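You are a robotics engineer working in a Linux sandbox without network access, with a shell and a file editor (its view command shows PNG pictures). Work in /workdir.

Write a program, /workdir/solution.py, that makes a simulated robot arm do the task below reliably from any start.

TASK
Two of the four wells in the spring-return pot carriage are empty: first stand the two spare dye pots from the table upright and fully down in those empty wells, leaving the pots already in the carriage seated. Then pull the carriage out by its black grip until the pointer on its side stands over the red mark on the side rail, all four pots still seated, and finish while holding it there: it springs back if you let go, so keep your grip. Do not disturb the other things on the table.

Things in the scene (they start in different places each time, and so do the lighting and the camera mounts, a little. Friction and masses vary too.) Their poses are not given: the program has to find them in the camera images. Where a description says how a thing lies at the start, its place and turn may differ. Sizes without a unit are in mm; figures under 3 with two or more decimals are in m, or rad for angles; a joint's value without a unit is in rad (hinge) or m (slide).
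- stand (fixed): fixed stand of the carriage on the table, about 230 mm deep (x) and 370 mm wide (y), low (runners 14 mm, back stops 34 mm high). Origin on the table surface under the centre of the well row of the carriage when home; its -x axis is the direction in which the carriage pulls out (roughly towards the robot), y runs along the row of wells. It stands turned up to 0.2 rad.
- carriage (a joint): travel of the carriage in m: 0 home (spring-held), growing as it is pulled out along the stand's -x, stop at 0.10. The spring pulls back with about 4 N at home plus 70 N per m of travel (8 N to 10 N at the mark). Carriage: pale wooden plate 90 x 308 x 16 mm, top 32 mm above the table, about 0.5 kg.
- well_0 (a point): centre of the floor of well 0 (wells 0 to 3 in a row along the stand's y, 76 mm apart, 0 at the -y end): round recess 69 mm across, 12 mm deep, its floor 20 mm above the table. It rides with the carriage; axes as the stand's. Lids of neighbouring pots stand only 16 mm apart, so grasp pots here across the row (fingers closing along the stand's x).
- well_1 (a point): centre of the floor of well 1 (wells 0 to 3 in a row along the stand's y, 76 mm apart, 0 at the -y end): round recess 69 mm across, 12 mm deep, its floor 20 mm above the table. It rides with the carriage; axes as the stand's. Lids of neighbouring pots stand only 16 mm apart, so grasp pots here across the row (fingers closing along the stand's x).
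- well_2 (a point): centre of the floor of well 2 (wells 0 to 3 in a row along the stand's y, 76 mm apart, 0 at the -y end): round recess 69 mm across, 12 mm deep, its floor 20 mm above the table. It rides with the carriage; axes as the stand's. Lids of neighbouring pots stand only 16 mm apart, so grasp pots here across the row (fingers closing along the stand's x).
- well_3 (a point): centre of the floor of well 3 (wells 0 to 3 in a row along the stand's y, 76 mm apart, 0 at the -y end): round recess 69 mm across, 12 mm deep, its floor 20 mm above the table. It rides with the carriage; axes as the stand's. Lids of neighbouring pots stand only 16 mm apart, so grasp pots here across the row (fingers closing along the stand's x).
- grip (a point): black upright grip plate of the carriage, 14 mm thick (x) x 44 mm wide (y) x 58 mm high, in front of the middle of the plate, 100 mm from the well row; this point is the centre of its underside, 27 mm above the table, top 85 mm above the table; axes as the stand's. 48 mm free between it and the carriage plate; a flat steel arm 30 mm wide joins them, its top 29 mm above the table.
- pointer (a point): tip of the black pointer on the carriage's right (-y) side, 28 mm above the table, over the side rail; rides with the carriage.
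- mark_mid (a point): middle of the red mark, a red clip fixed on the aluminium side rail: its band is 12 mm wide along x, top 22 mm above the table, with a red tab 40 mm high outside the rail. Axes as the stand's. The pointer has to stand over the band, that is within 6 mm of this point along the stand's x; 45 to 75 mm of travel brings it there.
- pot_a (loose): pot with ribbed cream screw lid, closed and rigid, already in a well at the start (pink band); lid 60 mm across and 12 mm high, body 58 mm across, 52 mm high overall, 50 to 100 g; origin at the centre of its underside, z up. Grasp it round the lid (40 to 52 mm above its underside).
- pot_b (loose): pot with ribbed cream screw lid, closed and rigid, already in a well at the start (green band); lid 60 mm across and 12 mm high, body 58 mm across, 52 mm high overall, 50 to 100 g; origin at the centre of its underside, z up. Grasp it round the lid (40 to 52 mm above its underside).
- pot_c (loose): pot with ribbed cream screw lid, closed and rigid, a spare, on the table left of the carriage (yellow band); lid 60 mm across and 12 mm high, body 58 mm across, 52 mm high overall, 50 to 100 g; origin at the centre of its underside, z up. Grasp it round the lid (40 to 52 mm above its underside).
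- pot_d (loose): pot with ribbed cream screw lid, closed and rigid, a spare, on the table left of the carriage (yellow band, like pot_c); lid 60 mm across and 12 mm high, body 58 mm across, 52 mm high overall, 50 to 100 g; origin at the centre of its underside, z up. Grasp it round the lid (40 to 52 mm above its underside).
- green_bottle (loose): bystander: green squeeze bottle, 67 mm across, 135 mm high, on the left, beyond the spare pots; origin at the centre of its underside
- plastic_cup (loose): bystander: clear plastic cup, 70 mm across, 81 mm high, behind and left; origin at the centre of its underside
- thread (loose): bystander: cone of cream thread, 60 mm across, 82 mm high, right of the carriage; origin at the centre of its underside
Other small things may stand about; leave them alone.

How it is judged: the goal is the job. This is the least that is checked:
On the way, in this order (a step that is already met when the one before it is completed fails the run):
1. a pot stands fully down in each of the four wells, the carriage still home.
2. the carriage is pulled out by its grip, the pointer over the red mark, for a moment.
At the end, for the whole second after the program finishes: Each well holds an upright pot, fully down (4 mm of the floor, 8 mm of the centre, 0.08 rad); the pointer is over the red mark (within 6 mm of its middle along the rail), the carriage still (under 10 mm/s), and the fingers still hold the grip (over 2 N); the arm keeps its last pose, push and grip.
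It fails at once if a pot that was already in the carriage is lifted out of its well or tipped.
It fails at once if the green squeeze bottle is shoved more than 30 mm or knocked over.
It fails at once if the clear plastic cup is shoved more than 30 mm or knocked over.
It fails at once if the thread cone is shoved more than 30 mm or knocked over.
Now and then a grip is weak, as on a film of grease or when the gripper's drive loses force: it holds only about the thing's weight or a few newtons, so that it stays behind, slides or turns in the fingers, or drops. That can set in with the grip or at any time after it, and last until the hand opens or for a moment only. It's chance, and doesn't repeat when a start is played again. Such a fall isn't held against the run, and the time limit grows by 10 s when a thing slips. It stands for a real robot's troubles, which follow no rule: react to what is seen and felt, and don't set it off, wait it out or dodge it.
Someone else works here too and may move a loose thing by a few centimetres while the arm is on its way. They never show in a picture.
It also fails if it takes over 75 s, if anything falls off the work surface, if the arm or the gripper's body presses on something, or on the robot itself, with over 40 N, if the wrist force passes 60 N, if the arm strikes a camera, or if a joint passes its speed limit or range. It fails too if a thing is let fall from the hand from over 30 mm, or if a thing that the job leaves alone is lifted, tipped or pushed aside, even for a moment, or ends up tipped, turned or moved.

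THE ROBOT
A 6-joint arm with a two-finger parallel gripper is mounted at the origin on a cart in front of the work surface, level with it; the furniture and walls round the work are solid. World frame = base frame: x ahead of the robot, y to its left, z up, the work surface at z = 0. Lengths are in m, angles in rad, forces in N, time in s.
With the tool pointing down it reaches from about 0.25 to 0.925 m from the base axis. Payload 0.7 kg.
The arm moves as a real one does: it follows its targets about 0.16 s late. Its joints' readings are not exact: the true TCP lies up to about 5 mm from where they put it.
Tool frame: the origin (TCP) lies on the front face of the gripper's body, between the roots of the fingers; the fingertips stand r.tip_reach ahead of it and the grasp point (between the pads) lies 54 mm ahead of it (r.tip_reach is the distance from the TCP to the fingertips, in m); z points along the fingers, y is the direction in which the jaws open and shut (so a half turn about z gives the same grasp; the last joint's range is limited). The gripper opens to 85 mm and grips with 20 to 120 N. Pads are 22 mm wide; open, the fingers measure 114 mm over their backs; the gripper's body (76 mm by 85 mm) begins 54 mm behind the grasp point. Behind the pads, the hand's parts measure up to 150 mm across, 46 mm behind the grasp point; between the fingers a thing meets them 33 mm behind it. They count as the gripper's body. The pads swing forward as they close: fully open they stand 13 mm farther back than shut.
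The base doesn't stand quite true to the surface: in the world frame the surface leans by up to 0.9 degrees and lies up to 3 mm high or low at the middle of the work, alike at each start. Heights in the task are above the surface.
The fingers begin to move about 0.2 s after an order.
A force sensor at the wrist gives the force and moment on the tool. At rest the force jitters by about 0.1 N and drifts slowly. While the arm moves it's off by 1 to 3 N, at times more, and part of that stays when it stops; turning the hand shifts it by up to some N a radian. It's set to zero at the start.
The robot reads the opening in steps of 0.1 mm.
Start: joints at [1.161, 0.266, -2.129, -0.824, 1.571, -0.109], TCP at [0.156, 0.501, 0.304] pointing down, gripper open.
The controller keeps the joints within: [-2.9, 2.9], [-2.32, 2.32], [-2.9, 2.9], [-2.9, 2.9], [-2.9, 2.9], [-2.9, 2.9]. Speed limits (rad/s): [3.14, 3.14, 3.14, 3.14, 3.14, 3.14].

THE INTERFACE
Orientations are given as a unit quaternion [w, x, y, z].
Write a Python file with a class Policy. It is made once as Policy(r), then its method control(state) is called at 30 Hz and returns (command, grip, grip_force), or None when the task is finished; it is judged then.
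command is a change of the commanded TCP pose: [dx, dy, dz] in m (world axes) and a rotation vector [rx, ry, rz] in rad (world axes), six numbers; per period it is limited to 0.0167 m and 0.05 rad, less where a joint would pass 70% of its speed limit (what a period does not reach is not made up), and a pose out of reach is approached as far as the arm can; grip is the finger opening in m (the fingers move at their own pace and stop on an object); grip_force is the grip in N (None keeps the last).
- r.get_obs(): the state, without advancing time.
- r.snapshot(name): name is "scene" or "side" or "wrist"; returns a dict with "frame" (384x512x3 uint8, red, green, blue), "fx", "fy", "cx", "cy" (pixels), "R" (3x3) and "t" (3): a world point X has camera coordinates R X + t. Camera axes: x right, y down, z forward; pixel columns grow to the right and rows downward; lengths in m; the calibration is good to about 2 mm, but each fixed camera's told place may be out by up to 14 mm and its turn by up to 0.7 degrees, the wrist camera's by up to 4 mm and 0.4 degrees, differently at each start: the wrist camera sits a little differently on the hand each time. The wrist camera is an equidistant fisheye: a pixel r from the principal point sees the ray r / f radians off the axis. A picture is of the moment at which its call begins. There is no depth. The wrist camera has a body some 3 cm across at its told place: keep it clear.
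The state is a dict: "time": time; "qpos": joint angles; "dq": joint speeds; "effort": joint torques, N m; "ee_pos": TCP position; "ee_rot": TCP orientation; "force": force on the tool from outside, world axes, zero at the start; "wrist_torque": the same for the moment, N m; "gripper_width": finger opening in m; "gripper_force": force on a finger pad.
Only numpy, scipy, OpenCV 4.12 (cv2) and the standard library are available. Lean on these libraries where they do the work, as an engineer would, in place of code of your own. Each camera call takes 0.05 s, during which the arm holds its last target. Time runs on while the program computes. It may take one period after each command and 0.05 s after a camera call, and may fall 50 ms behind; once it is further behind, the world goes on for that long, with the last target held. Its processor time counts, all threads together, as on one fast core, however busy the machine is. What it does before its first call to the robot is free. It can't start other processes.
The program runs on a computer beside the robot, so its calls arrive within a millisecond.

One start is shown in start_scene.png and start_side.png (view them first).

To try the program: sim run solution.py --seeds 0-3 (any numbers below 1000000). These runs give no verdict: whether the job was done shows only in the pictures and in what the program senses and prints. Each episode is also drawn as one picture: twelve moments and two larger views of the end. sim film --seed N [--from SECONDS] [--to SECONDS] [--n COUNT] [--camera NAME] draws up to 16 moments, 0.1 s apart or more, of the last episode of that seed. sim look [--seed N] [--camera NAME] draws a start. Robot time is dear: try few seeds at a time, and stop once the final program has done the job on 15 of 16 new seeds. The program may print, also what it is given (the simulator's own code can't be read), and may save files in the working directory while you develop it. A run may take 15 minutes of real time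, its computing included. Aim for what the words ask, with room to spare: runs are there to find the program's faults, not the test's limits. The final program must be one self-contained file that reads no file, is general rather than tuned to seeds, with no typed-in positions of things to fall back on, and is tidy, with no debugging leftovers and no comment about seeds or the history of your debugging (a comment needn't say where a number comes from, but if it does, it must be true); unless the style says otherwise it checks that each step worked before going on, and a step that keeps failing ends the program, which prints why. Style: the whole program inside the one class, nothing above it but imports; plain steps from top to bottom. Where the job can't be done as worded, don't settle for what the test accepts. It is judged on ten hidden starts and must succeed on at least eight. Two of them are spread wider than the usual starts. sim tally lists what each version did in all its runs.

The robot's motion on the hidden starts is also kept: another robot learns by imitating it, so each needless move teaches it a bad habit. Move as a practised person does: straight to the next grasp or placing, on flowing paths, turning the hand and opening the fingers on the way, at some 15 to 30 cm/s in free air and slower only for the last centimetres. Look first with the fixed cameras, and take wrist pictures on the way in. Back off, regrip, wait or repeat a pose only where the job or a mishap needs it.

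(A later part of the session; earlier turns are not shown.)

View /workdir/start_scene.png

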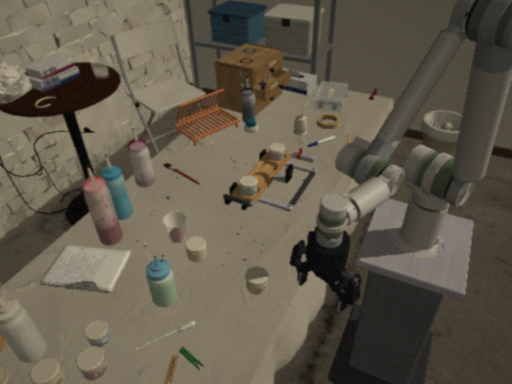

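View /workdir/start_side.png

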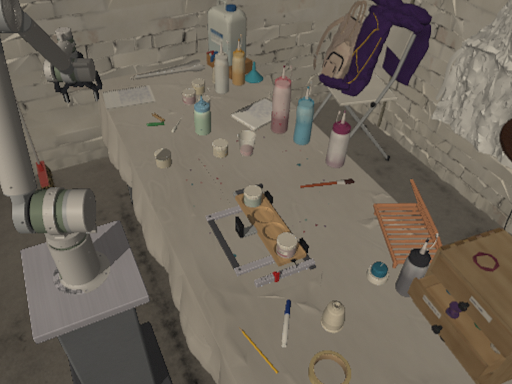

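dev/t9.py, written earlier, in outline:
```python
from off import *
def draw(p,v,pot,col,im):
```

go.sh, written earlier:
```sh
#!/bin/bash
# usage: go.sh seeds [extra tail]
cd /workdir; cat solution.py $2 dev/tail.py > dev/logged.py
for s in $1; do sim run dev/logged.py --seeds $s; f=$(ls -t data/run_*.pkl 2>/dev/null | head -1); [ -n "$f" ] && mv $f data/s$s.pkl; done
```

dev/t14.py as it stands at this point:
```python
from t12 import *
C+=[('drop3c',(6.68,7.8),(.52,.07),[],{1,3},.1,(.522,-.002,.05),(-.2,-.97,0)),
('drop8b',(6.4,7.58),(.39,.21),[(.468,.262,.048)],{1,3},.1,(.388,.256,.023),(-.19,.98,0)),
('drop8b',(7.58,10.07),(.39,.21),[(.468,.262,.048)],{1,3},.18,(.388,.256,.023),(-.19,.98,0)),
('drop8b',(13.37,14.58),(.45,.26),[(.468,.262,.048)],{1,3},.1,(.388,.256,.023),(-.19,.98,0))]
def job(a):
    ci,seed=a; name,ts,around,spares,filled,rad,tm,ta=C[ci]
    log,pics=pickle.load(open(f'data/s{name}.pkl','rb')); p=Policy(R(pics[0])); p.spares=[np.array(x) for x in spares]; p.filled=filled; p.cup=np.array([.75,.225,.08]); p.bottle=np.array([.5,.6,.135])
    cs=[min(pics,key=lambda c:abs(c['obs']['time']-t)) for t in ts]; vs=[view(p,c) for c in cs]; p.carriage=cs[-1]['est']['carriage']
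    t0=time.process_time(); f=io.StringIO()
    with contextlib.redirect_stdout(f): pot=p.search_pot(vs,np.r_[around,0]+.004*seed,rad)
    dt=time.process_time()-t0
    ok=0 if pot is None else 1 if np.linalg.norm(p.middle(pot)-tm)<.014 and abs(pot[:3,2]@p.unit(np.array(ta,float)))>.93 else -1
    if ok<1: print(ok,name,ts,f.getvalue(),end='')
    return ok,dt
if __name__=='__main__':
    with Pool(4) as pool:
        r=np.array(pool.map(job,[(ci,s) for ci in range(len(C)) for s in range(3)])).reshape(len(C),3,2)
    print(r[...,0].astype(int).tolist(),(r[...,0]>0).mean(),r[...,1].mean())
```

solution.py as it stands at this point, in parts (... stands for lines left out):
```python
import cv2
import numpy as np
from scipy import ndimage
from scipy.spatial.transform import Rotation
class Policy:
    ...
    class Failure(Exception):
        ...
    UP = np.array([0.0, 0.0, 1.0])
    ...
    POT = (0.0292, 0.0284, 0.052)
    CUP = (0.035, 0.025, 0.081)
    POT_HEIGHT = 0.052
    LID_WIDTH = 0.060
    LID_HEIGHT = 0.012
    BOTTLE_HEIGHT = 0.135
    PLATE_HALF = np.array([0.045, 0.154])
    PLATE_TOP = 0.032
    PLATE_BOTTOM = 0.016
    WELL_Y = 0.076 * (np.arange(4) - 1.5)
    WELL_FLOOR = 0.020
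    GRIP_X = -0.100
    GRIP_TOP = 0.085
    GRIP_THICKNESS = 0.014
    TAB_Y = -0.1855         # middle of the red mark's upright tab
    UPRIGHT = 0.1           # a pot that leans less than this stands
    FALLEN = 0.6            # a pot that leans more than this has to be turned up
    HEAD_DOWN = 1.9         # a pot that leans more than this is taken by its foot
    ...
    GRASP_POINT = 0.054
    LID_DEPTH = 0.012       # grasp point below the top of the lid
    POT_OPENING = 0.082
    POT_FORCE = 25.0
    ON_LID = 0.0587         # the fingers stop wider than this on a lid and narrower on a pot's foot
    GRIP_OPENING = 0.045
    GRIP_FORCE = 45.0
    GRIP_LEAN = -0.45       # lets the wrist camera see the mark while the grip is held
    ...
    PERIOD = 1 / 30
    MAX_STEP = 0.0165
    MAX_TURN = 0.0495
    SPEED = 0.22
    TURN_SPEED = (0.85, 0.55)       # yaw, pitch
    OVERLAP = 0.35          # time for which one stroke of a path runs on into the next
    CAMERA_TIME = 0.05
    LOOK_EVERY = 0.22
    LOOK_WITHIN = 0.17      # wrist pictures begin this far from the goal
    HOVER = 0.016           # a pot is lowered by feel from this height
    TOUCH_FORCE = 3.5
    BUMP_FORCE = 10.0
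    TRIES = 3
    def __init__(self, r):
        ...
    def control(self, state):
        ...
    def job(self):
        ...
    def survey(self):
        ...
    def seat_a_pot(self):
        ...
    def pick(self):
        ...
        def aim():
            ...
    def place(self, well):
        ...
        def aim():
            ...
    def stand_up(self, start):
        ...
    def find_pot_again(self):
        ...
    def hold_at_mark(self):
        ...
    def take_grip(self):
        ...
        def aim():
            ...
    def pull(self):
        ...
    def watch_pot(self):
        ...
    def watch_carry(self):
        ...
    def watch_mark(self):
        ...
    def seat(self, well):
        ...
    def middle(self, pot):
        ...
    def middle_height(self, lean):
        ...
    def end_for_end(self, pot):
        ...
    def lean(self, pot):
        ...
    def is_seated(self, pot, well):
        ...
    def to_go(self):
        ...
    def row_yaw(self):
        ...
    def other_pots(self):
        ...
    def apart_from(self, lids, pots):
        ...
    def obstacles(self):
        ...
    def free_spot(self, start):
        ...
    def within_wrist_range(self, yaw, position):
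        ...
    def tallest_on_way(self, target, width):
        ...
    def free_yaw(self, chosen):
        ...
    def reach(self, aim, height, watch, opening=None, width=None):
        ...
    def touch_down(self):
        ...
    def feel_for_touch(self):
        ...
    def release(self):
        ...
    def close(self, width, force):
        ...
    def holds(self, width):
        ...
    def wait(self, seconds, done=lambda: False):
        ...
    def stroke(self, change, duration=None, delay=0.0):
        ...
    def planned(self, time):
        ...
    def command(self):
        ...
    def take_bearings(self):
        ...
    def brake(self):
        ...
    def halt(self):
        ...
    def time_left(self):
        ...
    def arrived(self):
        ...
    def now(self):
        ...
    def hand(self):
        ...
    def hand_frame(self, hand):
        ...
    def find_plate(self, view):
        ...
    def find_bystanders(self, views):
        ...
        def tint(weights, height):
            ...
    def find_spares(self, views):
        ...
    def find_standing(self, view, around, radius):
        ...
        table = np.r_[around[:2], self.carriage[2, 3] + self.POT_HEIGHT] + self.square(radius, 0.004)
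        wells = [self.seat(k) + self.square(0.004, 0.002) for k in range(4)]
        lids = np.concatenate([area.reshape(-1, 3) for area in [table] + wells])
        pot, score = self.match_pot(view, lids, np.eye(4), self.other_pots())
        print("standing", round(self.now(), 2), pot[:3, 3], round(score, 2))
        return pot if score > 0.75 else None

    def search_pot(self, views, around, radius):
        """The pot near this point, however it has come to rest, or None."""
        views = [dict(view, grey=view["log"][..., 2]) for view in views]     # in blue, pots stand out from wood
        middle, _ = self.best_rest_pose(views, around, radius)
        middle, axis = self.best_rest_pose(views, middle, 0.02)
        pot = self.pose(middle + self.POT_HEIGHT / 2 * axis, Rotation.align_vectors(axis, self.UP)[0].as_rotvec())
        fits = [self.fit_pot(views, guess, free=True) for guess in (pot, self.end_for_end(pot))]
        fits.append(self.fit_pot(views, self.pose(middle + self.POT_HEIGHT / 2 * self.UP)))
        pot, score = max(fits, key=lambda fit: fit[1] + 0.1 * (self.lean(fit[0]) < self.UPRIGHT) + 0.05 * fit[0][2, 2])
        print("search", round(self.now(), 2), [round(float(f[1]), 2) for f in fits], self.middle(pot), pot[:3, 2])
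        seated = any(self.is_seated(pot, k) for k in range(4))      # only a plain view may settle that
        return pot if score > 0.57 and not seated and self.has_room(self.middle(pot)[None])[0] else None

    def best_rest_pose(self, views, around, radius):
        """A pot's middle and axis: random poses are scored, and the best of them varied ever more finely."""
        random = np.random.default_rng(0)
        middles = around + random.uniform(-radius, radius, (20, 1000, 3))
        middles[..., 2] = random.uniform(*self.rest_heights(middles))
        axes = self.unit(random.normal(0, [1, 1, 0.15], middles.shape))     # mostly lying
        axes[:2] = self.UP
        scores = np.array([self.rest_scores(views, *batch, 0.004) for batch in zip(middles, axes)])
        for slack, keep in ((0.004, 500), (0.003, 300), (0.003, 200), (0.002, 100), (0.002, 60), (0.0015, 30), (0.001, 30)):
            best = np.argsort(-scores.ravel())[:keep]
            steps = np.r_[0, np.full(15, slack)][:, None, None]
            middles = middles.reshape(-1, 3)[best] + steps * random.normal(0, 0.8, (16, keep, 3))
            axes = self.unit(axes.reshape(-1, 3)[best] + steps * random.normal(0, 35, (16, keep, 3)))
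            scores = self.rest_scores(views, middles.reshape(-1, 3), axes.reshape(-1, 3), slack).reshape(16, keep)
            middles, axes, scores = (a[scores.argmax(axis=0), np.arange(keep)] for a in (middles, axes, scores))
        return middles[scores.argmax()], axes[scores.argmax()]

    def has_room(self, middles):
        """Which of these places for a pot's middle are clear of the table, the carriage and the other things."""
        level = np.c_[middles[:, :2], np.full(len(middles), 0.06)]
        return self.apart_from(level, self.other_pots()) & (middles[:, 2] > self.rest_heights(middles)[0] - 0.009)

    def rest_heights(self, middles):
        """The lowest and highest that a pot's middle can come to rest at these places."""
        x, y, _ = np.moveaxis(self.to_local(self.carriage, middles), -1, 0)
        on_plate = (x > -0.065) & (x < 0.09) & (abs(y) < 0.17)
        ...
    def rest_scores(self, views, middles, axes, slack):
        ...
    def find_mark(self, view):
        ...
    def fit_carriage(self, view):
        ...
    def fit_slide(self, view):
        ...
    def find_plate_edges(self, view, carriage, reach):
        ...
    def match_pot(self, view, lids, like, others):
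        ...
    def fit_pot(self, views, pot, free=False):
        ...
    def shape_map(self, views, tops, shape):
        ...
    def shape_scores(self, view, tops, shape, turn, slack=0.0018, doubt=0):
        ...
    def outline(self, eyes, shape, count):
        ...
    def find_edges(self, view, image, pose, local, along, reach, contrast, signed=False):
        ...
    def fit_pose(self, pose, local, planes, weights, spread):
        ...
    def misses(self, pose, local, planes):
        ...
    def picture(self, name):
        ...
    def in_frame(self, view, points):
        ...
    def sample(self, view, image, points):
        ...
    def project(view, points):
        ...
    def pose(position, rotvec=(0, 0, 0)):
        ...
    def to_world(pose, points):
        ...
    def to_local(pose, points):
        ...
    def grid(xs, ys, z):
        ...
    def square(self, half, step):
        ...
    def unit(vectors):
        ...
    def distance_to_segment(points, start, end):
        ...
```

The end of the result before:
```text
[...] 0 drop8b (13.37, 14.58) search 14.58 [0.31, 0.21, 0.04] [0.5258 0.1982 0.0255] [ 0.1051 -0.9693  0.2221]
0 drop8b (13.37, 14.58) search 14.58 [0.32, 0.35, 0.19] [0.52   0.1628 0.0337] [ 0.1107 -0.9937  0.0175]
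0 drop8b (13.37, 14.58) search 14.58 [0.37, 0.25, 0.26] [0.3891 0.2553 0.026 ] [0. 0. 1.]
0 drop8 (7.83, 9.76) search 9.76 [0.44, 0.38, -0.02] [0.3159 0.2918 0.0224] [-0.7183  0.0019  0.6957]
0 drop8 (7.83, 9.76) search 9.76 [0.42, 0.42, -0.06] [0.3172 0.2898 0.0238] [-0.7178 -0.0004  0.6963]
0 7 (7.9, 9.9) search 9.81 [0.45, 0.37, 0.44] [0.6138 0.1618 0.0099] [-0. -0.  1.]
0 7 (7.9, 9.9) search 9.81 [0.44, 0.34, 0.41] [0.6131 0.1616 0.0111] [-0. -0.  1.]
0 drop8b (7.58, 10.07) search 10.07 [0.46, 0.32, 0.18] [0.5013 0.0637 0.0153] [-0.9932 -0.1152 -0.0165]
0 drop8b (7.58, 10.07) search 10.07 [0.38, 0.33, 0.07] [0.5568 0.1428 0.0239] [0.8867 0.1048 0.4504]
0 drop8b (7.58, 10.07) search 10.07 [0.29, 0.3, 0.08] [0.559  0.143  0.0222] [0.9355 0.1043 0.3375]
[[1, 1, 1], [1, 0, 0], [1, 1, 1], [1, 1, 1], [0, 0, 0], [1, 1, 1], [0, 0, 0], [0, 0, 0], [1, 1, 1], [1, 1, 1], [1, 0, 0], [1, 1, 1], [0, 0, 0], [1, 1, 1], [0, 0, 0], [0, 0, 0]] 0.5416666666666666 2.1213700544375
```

```bash
cd /workdir && cat > dev/t15.py <<'EOF'
from t14 import *
from t9 import draw
ims=[]
for ci in (12,10,14):
    name,ts,around,spares,filled,rad,tm,ta=C[ci]
    log,pics=pickle.load(open(f'data/s{name}.pkl','rb')); p=Policy(R(pics[0])); p.spares=[np.array(x) for x in spares]; p.filled=filled; p.cup=np.array([.75,.225,.08]); p.bottle=np.array([.5,.6,.135])
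    cs=[min(pics,key=lambda c:abs(c['obs']['time']-t)) for t in ts]; vs=[view(p,c) for c in cs]; p.carriage=cs[-1]['est']['carriage']
    vs=[dict(v, grey=v["log"][..., 2]) for v in vs]
    rng=np.random.default_rng(0); m=np.array(tm,float); a=p.unit(np.array(ta,float))
    for sl in (.004,.003,.002,.002,.001,.001):
        M=m+rng.normal(0,sl,(1500,3)); A=p.unit(a+rng.normal(0,25*sl,(1500,3))); sc=p.rest_scores(vs,M,A,sl); m,a=M[sc.argmax()],A[sc.argmax()]
    pot=p.pose(m+.026*a,Rotation.align_vectors(a,p.UP)[0].as_rotvec()); pot,s=p.fit_pot(vs,pot,True)
    m2,a2=p.best_rest_pose(vs,np.array(tm),.02)
    print(name,m,a,s,[ (p.rest_scores(vs,np.array([m,m2]),np.array([a,a2]),sl)).round(2) for sl in (.004,.002,.001)],m2,a2)
    for c,v in zip(cs,vs):
        im=c['frame'].copy(); u=p.project(v,m); k=4; Mx=np.array([[k,0,256-k*u[0]],[0,k,256-k*u[1]]],np.float32); im=cv2.warpAffine(im,Mx,(512,512),flags=cv2.INTER_CUBIC)
        local, along, seen = (x[0] for x in p.outline(p.to_local(pot, v["eye"])[None], p.POT, 24))
        dots(im,p.project(v,p.to_world(pot,local[seen]))@Mx[:,:2].T+Mx[:,2],(255,0,0),r=2); ims.append(im)
tile(ims,3)
EOF
python3 dev/t15.py
```

View /workdir/pics/o.png

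```text
drop3c [ 0.525  -0.0047  0.0404] [-0.0022 -0.9919  0.1268] 0.3690740145169772 [array([0.34, 0.38]), array([0.38, 0.42]), array([0.31, 0.4 ])] [0.5239 0.0015 0.047 ] [-0.0477 -0.1961  0.9794]
7 [0.6085 0.1572 0.0209] [-0.3318  0.9433 -0.0067] 0.6327627255366399 [array([0.32, 0.36]), array([0.46, 0.46]), array([0.51, 0.43])] [0.6096 0.1568 0.0218] [-0.308   0.9514  0.0034]
drop8b [0.387  0.2489 0.0335] [-0.1205  0.9904  0.0677] 0.6199125693394587 [array([0.31, 0.29]), array([0.42, 0.39]), array([0.46, 0.41])] [0.3852 0.2505 0.0253] [-0.0927  0.9955  0.0209]
```

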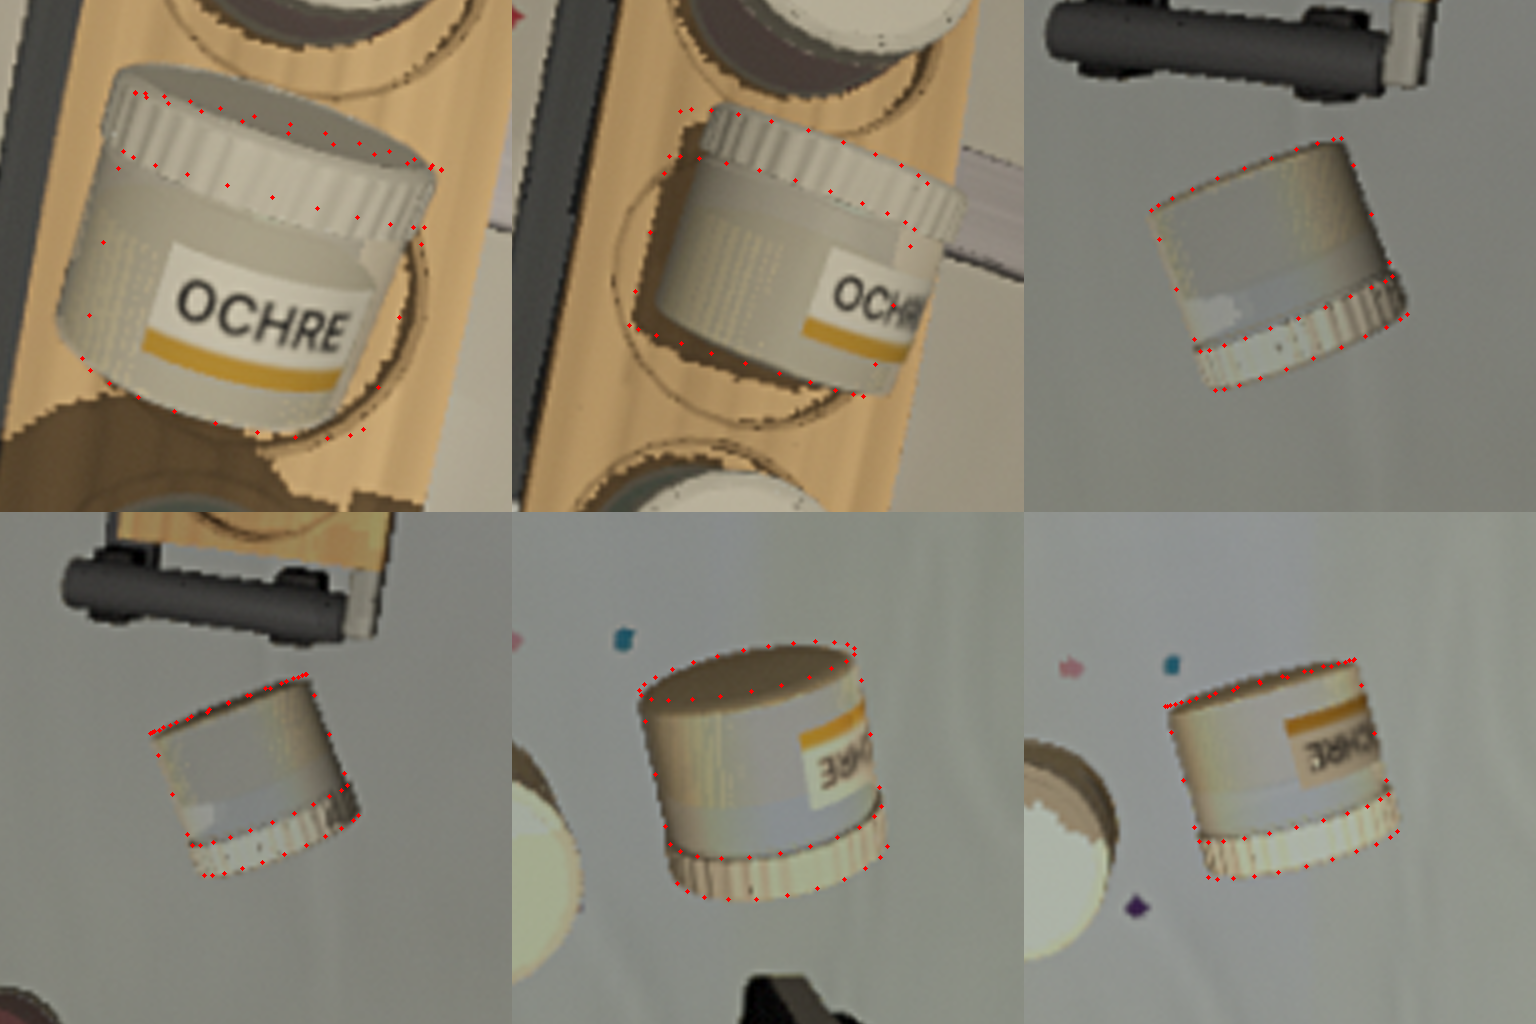

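```bash
cd /workdir && python3 - <<'EOF'
s=open('/workdir/solution.py').read()
def between(a,b,new):
    global s
    i=s.index(a); j=s.index(b,i)
    s=s[:i]+new+s[j:]
between('''    def search_pot(self''','''    def has_room(self''','''    def search_pot(self, views, around, radius):
        """The pot near this point, however it has come to rest, or None. Nearer patches are searched first."""
        views = [dict(view, grey=view["log"][..., 2]) for view in views]     # in blue, pots stand out from wood
        patches = sorted(self.square(0.16, 0.08).reshape(-1, 3), key=np.linalg.norm)
        for patch in (patch for patch in patches if np.linalg.norm(patch) < radius + 0.02):
            pot = self.best_rest_pose(views, around + patch, 0.045)
            fits = [self.fit_pot(views, guess, free=True) for guess in (pot, self.end_for_end(pot))]
            fits.append(self.fit_pot(views, self.pose(self.middle(pot) + self.POT_HEIGHT / 2 * self.UP)))
            pot, score = max(fits, key=lambda fit: fit[1] + 0.1 * (self.lean(fit[0]) < self.UPRIGHT) + 0.05 * fit[0][2, 2])
            print("search", round(self.now(), 2), [round(float(f[1]), 2) for f in fits], self.middle(pot), pot[:3, 2])
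            seated = any(self.is_seated(pot, k) for k in range(4))      # only a plain view may settle that
            if score > 0.6 and not seated and self.has_room(self.middle(pot)[None])[0]:
                return pot
        return None

    def best_rest_pose(self, views, around, radius):
        """Score random poses of a pot near this point, and vary the best of them ever more finely."""
        random = np.random.default_rng(0)
        middles = around + random.uniform(-radius, radius, (5000, 3))
        middles[:, 2] = random.uniform(*self.rest_heights(middles))
        axes = self.unit(random.normal(0, [1, 1, 0.15], middles.shape))     # mostly lying
        axes[:300] = self.UP
        scores = self.rest_scores(views, middles, axes, 0.004)
        for slack, keep in ((0.004, 200), (0.003, 120), (0.003, 80), (0.002, 50), (0.002, 30), (0.0015, 20), (0.001, 10)):
            best = np.argsort(-scores)[:keep]
            steps = np.r_[0, np.full(15, slack)][:, None, None]
            middles = middles[best] + steps * random.normal(0, 0.8, (16, keep, 3))
            axes = self.unit(axes[best] + steps * random.normal(0, 35, (16, keep, 3)))
            scores = self.rest_scores(views, middles.reshape(-1, 3), axes.reshape(-1, 3), slack).reshape(16, keep)
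            middles, axes, scores = (a[scores.argmax(axis=0), np.arange(keep)] for a in (middles, axes, scores))
        middle, axis = middles[scores.argmax()], axes[scores.argmax()]
        return self.pose(middle + self.POT_HEIGHT / 2 * axis, Rotation.align_vectors(axis, self.UP)[0].as_rotvec())

''')
open('/workdir/solution.py','w').write(s)
EOF
sed -i "s/if ok<1: print(ok,name,ts,f.getvalue(),end='')/if ok<0: print(ok,name,ts,f.getvalue().splitlines()[-1])/" dev/t14.py
OMP_NUM_THREADS=1 OPENBLAS_NUM_THREADS=1 python3 dev/t14.py
```

```text
[[1, 1, 1], [1, 1, 1], [1, 1, 1], [1, 1, 1], [1, 1, 1], [1, 1, 1], [0, 0, 0], [0, 0, 0], [1, 1, 1], [0, 0, 1], [1, 1, 1], [1, 1, 1], [0, 0, 0], [1, 1, 1], [1, 1, 1], [0, 0, 0]] 0.7083333333333334 1.5925956314375
```

```bash
cd /workdir && for e in 'view["log"][..., 2] - view["wood"]' 'view["grey"] / 2 - view["wood"]'; do cp solution.py dev/sol_c.py; python3 - "$e" <<'EOF'
import sys
s=open('/workdir/solution.py').read()
s=s.replace('grey=view["log"][..., 2])','grey='+sys.argv[1]+')')
open('/workdir/solution.py','w').write(s)
EOF
OMP_NUM_THREADS=1 OPENBLAS_NUM_THREADS=1 python3 dev/t14.py; cp dev/sol_c.py solution.py; done
```

```text
[[1, 1, 1], [1, 1, 1], [1, 1, 1], [1, 1, 1], [1, 1, 1], [1, 1, 1], [0, 0, 0], [0, 0, 0], [1, 1, 1], [1, 1, 1], [0, 0, 0], [1, 1, 1], [0, 0, 0], [1, 1, 1], [1, 1, 1], [0, 0, 0]] 0.6875 1.9301141955624999
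[[1, 1, 1], [1, 1, 1], [1, 1, 1], [1, 1, 1], [1, 1, 1], [1, 1, 1], [0, 0, 0], [0, 0, 0], [1, 1, 1], [1, 0, 0], [0, 0, 0], [1, 1, 1], [0, 0, 0], [1, 1, 1], [1, 1, 1], [0, 0, 0]] 0.6458333333333334 2.0356520294791665
```

```bash
cd /workdir && cat > dev/d2.py <<'EOF'

_Real = Policy
class Policy(_Real):
    """dev only: loosens the fingers once during the pull to exercise the recovery"""
    _n = 0
    def control(s, st):
        out = super().control(st)
        if out is None: return out
        if s.force == s.GRIP_FORCE and s.holds(.014) and s._n < 1000: s._n += 1
        if 14 <= s._n < 1000:
            s._n = 1000; s._until = st['time'] + .15; print('LOOSEN', st['time'])
        if st['time'] < getattr(s, '_until', 0): return out[0], .03, out[2]
        return out
EOF
dev/go.sh 23 dev/d2.py 2>&1 | grep -v '^    nb\|^    carry\|^    pot' | tail -40;  sed 's/DROPS/[0.3]/' dev/drop.py > dev/d1.py; dev/go.sh 24 dev/d1.py 2>&1 | grep -v '^    nb\|^    mark\|^    carry\|^    pot' | tail -60
```

```text
seed 23: ran (23.14 s, 0.66 s of it while the program computed)
  peaks (forces smoothed over 0.04 s; joint_speed as a share of its limit): {'wrist_N': 19.79, 'joint_speed': 0.4}; upsets: ['pot_c was moved 27 mm at 2.2 s']
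  printed:
    down [ 0.1433 -0.6235  2.3688]
    seated [ 0.9913 -0.3826  1.9356] 0.7395591735839844
    down [ 0.0465 -0.4836  2.141 ]
    seated [ 0.4428 -0.3406  2.013 ] 0.8425781054374499
    mark 14.66 False [0.6158 0.0929 0.0004] -1.73
    mark 14.97 False [0.6153 0.0914 0.0004] -1.73
    mark 15.29 0.0745 [0.6159 0.0952 0.    ] -1.73
    mark 15.61 0.07462499999999994 [ 0.6159  0.0954 -0.0001] -1.729
    mark 15.82 0.07474999999999997 [0.6161 0.0956 0.0001] -1.729
    LOOSEN 16.6583
    mark 18.74 0.07487499999999991 [0.6162 0.0956 0.0002] -1.729
    to go 0.00399999999999992 [9.1341 3.4433 4.848 ] 50.10638952255249
    to go -1.267009024593861e-16 [9.6378 2.9646 4.6173] 50.02218782901764
seed 23 drawn, picture: /workdir/pics/film_27_23.png
1 run
seed 24: ran (40.06 s, 1.77 s of it while the program computed)
  peaks (forces smoothed over 0.04 s; joint_speed as a share of its limit): {'wrist_N': 18.73, 'joint_speed': 0.45}; upsets: ['pot_c was moved 35 mm at 2.1 s']
  printed:
    DROP 5.05 [-0.163   0.2987  0.1346]
    lost 5.32
    standing 6.1 [0.4313 0.2712 0.0357] 0.17
    standing 7.25 [0.446  0.2816 0.0465] 0.42
    search 7.64 [0.26, 0.32, 0.18] [0.4303 0.2694 0.0167] [ 0. -0.  1.]
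    search 8.0 [0.18, 0.13, 0.09] [0.4011 0.352  0.0386] [-0. -0.  1.]
    search 8.39 [0.72, 0.49, 0.29] [0.4462 0.2844 0.0233] [0.7782 0.6249 0.0624]
    standing 21.38 [0.3816 0.3025 0.0476] 0.79
    down [0.119  1.1694 2.3289]
    seated [1.2958 0.8819 1.9142] 0.7579097747802734
    down [-0.2697  0.9697  0.5364]
    seated [0.8338 1.1685 0.2531] 0.7729358184031951
    to go -0.00025000000000008755 [8.4173 2.8806 4.1924] 48.6612993478775
seed 24 drawn, picture: /workdir/pics/film_28_24.png
1 run
```

View /workdir/pics/film_28_24.png

```bash
cd /workdir && cp solution.py dev/sol_debug.py && python3 - <<'EOF'
import re
L=open('solution.py').read().split('\n')
L=[l for l in L if not (l.strip().startswith('print(') and 'Stopped' not in l)]
open('solution.py','w').write('\n'.join(L))
EOF
sed -n 1,330p solution.py; awk 'length>120{print FILENAME":"NR": "length}' solution.py
```

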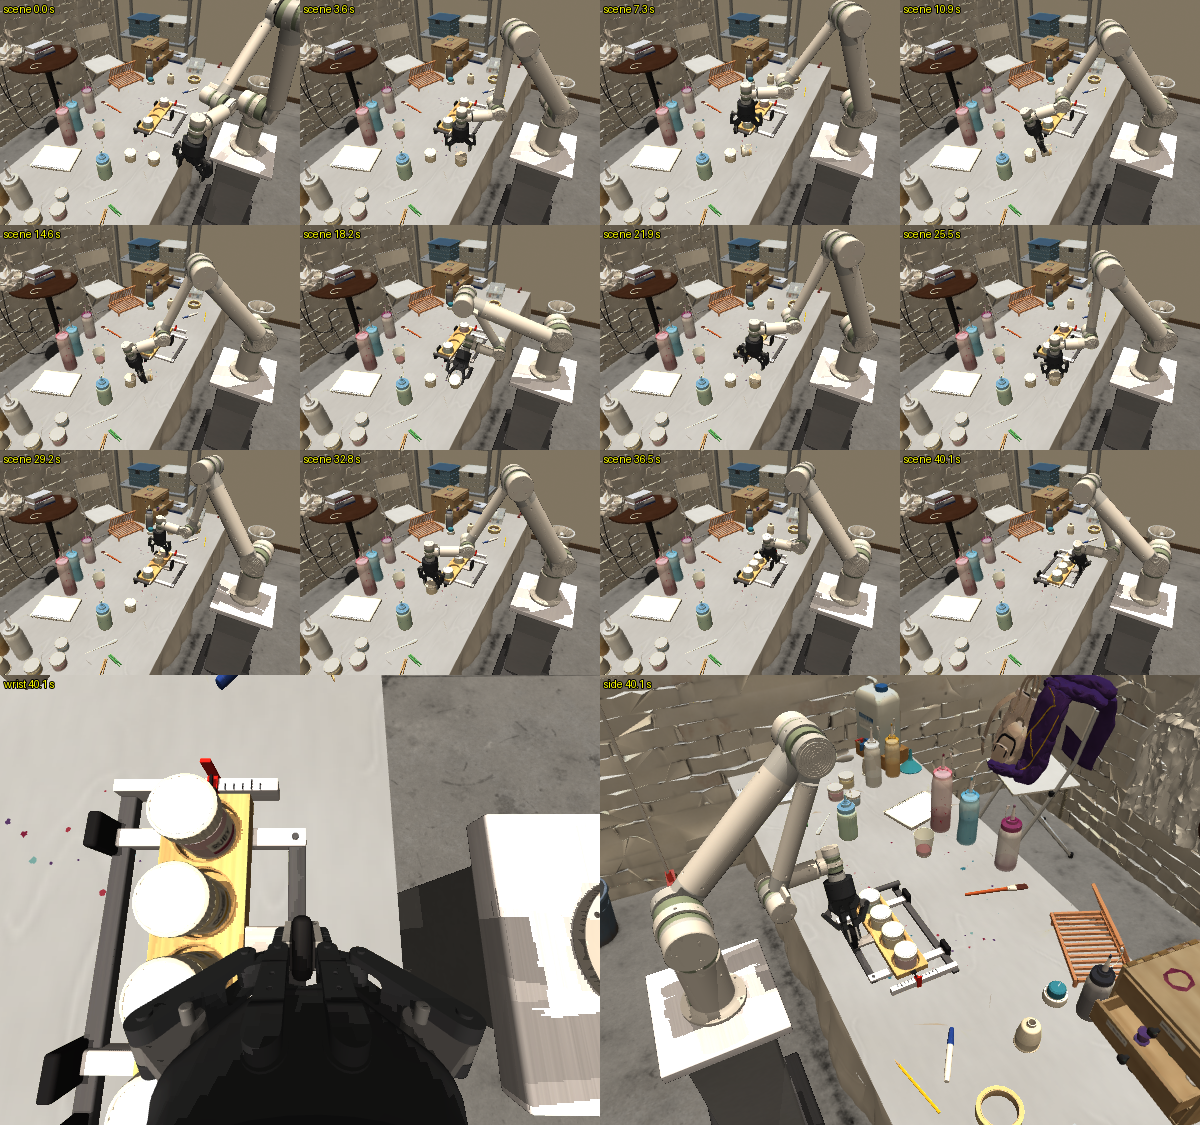

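```text
import cv2
import numpy as np
from scipy import ndimage
from scipy.spatial.transform import Rotation


class Policy:
    """Stands the two spare pots in the empty wells, then holds the carriage at the red mark.

    The steps are generators: each yield hands one control period to the robot.
    A hand pose is [x, y, z, yaw, pitch]: the grasp point, the heading of the hand's camera side and
    its lean about the jaw axis. The pose of a thing is a 4x4 matrix with its origin in the middle
    of the lid's top (pot) or on the table under the middle of the well row (carriage).
    """

    class Failure(Exception):
        """A step that cannot be done."""

    UP = np.array([0.0, 0.0, 1.0])

    # The things. A round shape is (radius at the top, radius at the foot, height) of its outline.
    POT = (0.0292, 0.0284, 0.052)
    CUP = (0.035, 0.025, 0.081)
    POT_HEIGHT = 0.052
    LID_WIDTH = 0.060
    LID_HEIGHT = 0.012
    BOTTLE_HEIGHT = 0.135
    PLATE_HALF = np.array([0.045, 0.154])
    PLATE_TOP = 0.032
    PLATE_BOTTOM = 0.016
    WELL_Y = 0.076 * (np.arange(4) - 1.5)
    WELL_FLOOR = 0.020
    GRIP_X = -0.100
    GRIP_TOP = 0.085
    GRIP_THICKNESS = 0.014
    TAB_Y = -0.1855         # middle of the red mark's upright tab
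    UPRIGHT = 0.1           # a pot that leans less than this stands
    FALLEN = 0.6            # a pot that leans more than this has to be turned up
    HEAD_DOWN = 1.9         # a pot that leans more than this is taken by its foot

    # The hand.
    GRASP_POINT = 0.054
    LID_DEPTH = 0.012       # grasp point below the top of the lid
    POT_OPENING = 0.082
    POT_FORCE = 25.0
    ON_LID = 0.0587         # the fingers stop wider than this on a lid and narrower on a pot's foot
    GRIP_OPENING = 0.045
    GRIP_FORCE = 45.0
    GRIP_LEAN = -0.45       # lets the wrist camera see the mark while the grip is held

    # The motion.
    PERIOD = 1 / 30
    MAX_STEP = 0.0165
    MAX_TURN = 0.0495
    SPEED = 0.22
    TURN_SPEED = (0.85, 0.55)       # yaw, pitch
    OVERLAP = 0.35          # time for which one stroke of a path runs on into the next
    CAMERA_TIME = 0.05
    LOOK_EVERY = 0.22
    LOOK_WITHIN = 0.17      # wrist pictures begin this far from the goal
    HOVER = 0.016           # a pot is lowered by feel from this height
    TOUCH_FORCE = 3.5
    BUMP_FORCE = 10.0
    TRIES = 3

    def __init__(self, r):
        self.r = r
        self.state = r.get_obs()
        self.take_bearings()
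        self.goal, self.strokes = self.hand(), []
        self.opening, self.force = self.POT_OPENING, self.POT_FORCE
        self.mean_force = self.state["force"]
        self.look_due = False
        self.plate_edges = []
        self.steps = self.job()

    def control(self, state):
        self.state = state
        self.mean_force = 0.85 * self.mean_force + 0.15 * state["force"]
        try:
            next(self.steps)
        except StopIteration:
            return None
        except self.Failure as why:
            print("Stopped:", why)
            return None
        return self.command(), self.opening, self.force

    # ------------------------------------------------------------------ the job

    def job(self):
        self.survey()
        while self.spares:
            yield from self.seat_a_pot()
        yield from self.hold_at_mark()

    def survey(self):
        """Find the carriage, its pots, the bystanders and the spare pots with the fixed cameras."""
        views = [self.picture("side"), self.picture("scene")]
        found = np.array([self.find_plate(view) for view in views])
        if np.linalg.norm(found[0, :2] - found[1, :2]) > 0.07:
            raise self.Failure("the fixed cameras do not agree on where the carriage is")
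        x, y, yaw = found.mean(axis=0)
        self.carriage = self.pose([x, y, 0], [0, 0, yaw])
        for view, seen in zip(views, found):
            view["eye"] = view["eye"] + [x - seen[0], y - seen[1], 0]
        scores = [self.shape_map(views, self.seat(k) + self.square(0.012, 0.003), self.POT).max() for k in range(4)]
        self.filled = set(np.argsort(scores)[2:].tolist())
        self.bottle, self.cup = self.find_bystanders(views)
        self.spares = self.find_spares(views)
        if len(self.spares) < 2:
            raise self.Failure("cannot see two spare pots")

    def seat_a_pot(self):
        """Bring the nearest spare pot to the farthest empty well."""
        self.spares.sort(key=lambda lid: -np.linalg.norm(lid[:2] - self.goal[:2]))
        start = self.spares.pop()
        self.pot = self.pose(start)
        well = min(set(range(4)) - self.filled)
        for attempt in range(2 * self.TRIES):
            if not (yield from self.pick()):
                yield from self.find_pot_again()
            elif attempt > 0 and (self.state["gripper_width"] > self.ON_LID) != (self.lean(self.pot) < self.HEAD_DOWN):
                self.pot = self.end_for_end(self.pot)       # a dropped pot's two ends look much alike
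                yield from self.release()
            elif self.lean(self.pot) > self.UPRIGHT:
                yield from self.stand_up(start)
                yield from self.find_pot_again()
            elif not (yield from self.place(well)):
                yield from self.find_pot_again()
            seated = [k for k in range(4) if k not in self.filled and self.is_seated(self.pot, k)]
            if seated:
                self.filled.update(seated)
                return
        raise self.Failure(f"could not seat a pot in well {well}")

    def pick(self):
        """Reach for the pot, following it with the wrist camera, and close on it.

        A fallen pot is approached by feel, the hand leaning and its camera towards the lid, to turn it up.
        """
        lean, axis = self.lean(self.pot), self.pot[:3, 2]
        pitch, by_feel = (0.35, 0.045) if lean > self.FALLEN else (0, 0)
        end = axis if lean < self.HEAD_DOWN else -axis
        offset = (self.POT_HEIGHT / 2 - self.LID_DEPTH) * end + (0.008 * np.sin(lean) + by_feel) * self.UP
        lying = self.FALLEN < lean < np.pi - self.FALLEN
        yaw = self.within_wrist_range(np.arctan2(axis[1], axis[0]), self.pot[:3, 3]) if lying else None

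        def aim():
            nonlocal yaw
            yaw = yaw if lying else self.free_yaw(yaw)
            return np.r_[self.middle(self.pot) + offset, yaw, pitch]

        self.opening = self.POT_OPENING
        height = max(aim()[2] + 0.087 - by_feel, self.tallest_on_way(aim(), 0.11) + 0.035)
        if not (yield from self.reach(aim, height, self.watch_pot)):
            return False
        if by_feel:
            self.stroke([0, 0, -by_feel, 0, 0], 3.0)
            if (yield from self.feel_for_touch()):
                return False
        self.held = np.linalg.inv(self.hand_frame(self.goal)) @ self.pot
        return (yield from self.close(self.LID_WIDTH, self.POT_FORCE))

    def place(self, well):
        """Carry the pot to a well, set it down by feel, let go and check that it is seated."""

        def aim():
            hand = np.r_[0, 0, 0, self.row_yaw(), 0]
            hand[:3] = self.seat(well) + self.HOVER * self.UP - (self.hand_frame(hand) @ self.held)[:3, 3]
            return hand

        for _ in range(self.TRIES):
            height = self.tallest_on_way(aim(), 0.085) + 0.02 + self.POT_HEIGHT - self.LID_DEPTH
            if (yield from self.reach(aim, height, self.watch_carry, width=self.LID_WIDTH)):
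                yield from self.touch_down()
            if not self.watch_carry():
                return False
            if self.is_seated(self.pot, well):
                break
        else:
            if self.pot[2, 3] > self.seat(well)[2] + 0.025:
                raise self.Failure(f"something is in the way above well {well}")
        yield from self.release()
        self.pot, score = self.fit_pot([self.picture("wrist")], self.pose(self.pot[:3, 3]))
        return score > 0.45 and self.is_seated(self.pot, well)

    def stand_up(self, start):
        """Put a leaning or fallen pot down near where it started, so nearly upright that it settles on its foot."""
        hand = np.r_[self.free_spot(start), self.goal[3], 0]
        if self.lean(self.pot) > self.FALLEN:
            hand[3:] = self.row_yaw() + np.pi, max(self.goal[4] - self.lean(self.pot), -0.87)
        pot = self.hand_frame(hand) @ self.held
        hand[2] += self.carriage[2, 3] + self.HOVER + self.middle_height(self.lean(pot)) - self.middle(pot)[2]
        height = self.tallest_on_way(hand, 0.11) + 0.065
        if (yield from self.reach(lambda: hand, height, lambda: True, width=self.LID_WIDTH)):
            yield from self.touch_down()
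        self.pot = self.hand_frame(self.hand()) @ self.held
        if self.holds(self.LID_WIDTH):
            yield from self.release()
            self.stroke(np.r_[-0.07 * self.hand_frame(self.goal)[:3, 2], 0, 0], 0.8)
            yield from self.wait(0.6)

    def find_pot_again(self):
        """After a mishap, open the hand and look for the pot: from close by, then from higher up."""
        yield from self.release()
        around, yaw, views = self.middle(self.pot), self.goal[3], []
        for back, aside, height, radius in ((0, 0, 0.15, 0.05), (0.04, 0.06, 0.19, 0.1), (0.07, -0.02, 0.25, 0.18)):
            spot = self.to_world(self.pose(around, [0, 0, yaw]), [-back, aside, 0])[:2]
            self.stroke([0, 0, max(height - self.goal[2], 0), 0, 0])
            self.stroke(np.r_[spot, self.goal[2], yaw, 0] - self.goal, delay=max(self.time_left() - self.OVERLAP, 0))
            yield from self.wait(self.time_left() + 1.0, self.arrived)
            self.take_bearings()
            views.append(self.picture("wrist"))
            self.fit_carriage(views[-1])
            pot = self.find_standing(views[-1], around, radius)
            if pot is None and len(views) > 1:
                pot = self.search_pot(views[-2:], around, radius)
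            if pot is not None:
                self.pot = pot
                return
        raise self.Failure("lost sight of the pot")

    def hold_at_mark(self):
        """Take the grip and pull; if the hold gives way, ease the carriage home and take it anew."""
        self.mark = None
        for _ in range(self.TRIES):
            if (yield from self.take_grip()):
                home = self.goal, self.carriage
                if (yield from self.pull()):
                    return
                self.halt()
                self.stroke(home[0] - self.goal, 1.2)
                yield from self.wait(3.0, self.arrived)
                self.carriage = home[1]
            self.opening = self.GRIP_OPENING
            yield from self.wait(1.0, lambda: abs(self.state["gripper_width"] - self.GRIP_OPENING) < 0.005)
        raise self.Failure("could not hold the carriage at the mark")

    def take_grip(self):
        """Close across the grip plate, so that a finger lies behind it, reading the mark on the way."""

        def aim():
            grip = self.to_world(self.carriage, [self.GRIP_X, 0, self.GRIP_TOP - 0.017])
            hand = np.r_[grip, self.row_yaw(), self.GRIP_LEAN]
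            hand[:3] -= self.held[1, 3] * self.hand_frame(hand)[:3, 1]     # the lids showed where the jaws meet
            return hand

        if self.mark is None or np.linalg.norm(aim() - self.goal) > 0.01:
            if not (yield from self.reach(aim, self.GRIP_TOP + 0.04, self.watch_mark, opening=self.GRIP_OPENING)):
                return False
        yield from self.wait(0.1)
        self.free_force = self.mean_force
        self.watch_mark()
        return self.mark is not None and (yield from self.close(self.GRIP_THICKNESS, self.GRIP_FORCE))

    def pull(self):
        """Draw the carriage out until the wrist camera shows the pointer over the mark."""
        inward, to_go, give = self.carriage[:3, 0], self.to_go(), 0.0025
        for _ in range(self.TRIES):
            self.stroke(np.r_[-(to_go + give) * inward, 0, 0], 0.4 + abs(to_go) / 0.1)
            end = self.now() + self.time_left() + 0.4
            while self.now() < end:
                yield
                if not self.holds(self.GRIP_THICKNESS) or self.state["gripper_force"] < self.GRIP_FORCE / 4:
                    return False
                strain = self.state["force"] - self.free_force
                strain -= (strain @ inward) * inward
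                self.goal = self.goal + np.r_[1e-5 * (strain - np.clip(strain, -5, 5)), 0, 0]
            self.carriage = self.pose(-to_go * inward) @ self.carriage
            view = self.picture("wrist")
            self.carriage = self.fit_slide(view)
            self.find_mark(view)
            to_go, give = self.to_go(), 0.0
            if abs(to_go) < 0.0025:
                return True
        return False

    # ------------------------------------------------------------------ watching on the way

    def watch_pot(self):
        """Follow the pot that the hand is making for; False if it is not under the arriving hand."""
        view = self.picture("wrist")
        lid, standing = self.pot[:3, 3], self.lean(self.pot) < self.UPRIGHT
        window = self.square(0.06 if standing else 0.012, 0.004)
        pot, score = self.match_pot(view, lid + window, self.pot, self.other_pots())
        if score < 0.5 or abs(pot[2, 3] - lid[2]) > 0.02:
            return not standing or np.linalg.norm((view["hand"][:3, 3] - lid)[:2]) > 0.02
        self.pot = pot
        for n, spare in enumerate(self.spares):
            if np.linalg.norm(spare - lid) < 0.14:
                neighbour, score = self.match_pot(view, spare + window, np.eye(4), [pot[:3, 3]])
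                if score > 0.65 and abs(neighbour[2, 3] - spare[2]) < 0.015:
                    self.spares[n] = neighbour[:3, 3]
        return True

    def watch_carry(self):
        """Follow the carriage and the pot's place in the hand; False if the pot is gone."""
        self.pot = self.hand_frame(self.hand()) @ self.held
        if not self.holds(self.LID_WIDTH):
            return False
        view = self.picture("wrist")
        pot, score = self.fit_pot([view], self.pot)
        slides = np.mgrid[-0.002:0.003:0.002, -0.006:0.007:0.002, -0.026:0.02:0.002].reshape(3, -1).T
        slid, slid_score = self.match_pot(view, self.to_world(view["hand"], slides + [self.held[0, 3], 0, 0]), pot, [])
        if slid_score > score + 0.1:
            pot, score = slid, slid_score
        if score > 0.45:
            self.pot, self.held[:3, 3] = pot, self.to_local(view["hand"], pot[:3, 3])
        self.fit_carriage(view)
        return True

    def watch_mark(self):
        """Follow the carriage and look for the mark."""
        view = self.picture("wrist")
        self.fit_carriage(view)
        self.find_mark(view)
        return True

    # ------------------------------------------------------------------ planning

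    def seat(self, well):
        """Where the top of the lid is when a pot is fully down in this well."""
        return self.to_world(self.carriage, [0, self.WELL_Y[well], self.WELL_FLOOR + self.POT_HEIGHT])

    def middle(self, pot):
        return self.to_world(pot, -self.POT_HEIGHT / 2 * self.UP)

    def middle_height(self, lean):
        """Height of a pot's middle above its lowest point."""
solution.py:372: 130
solution.py:492: 121
solution.py:547: 122
solution.py:594: 123
solution.py:608: 122
solution.py:715: 121
solution.py:721: 121
solution.py:753: 127
solution.py:760: 132
```

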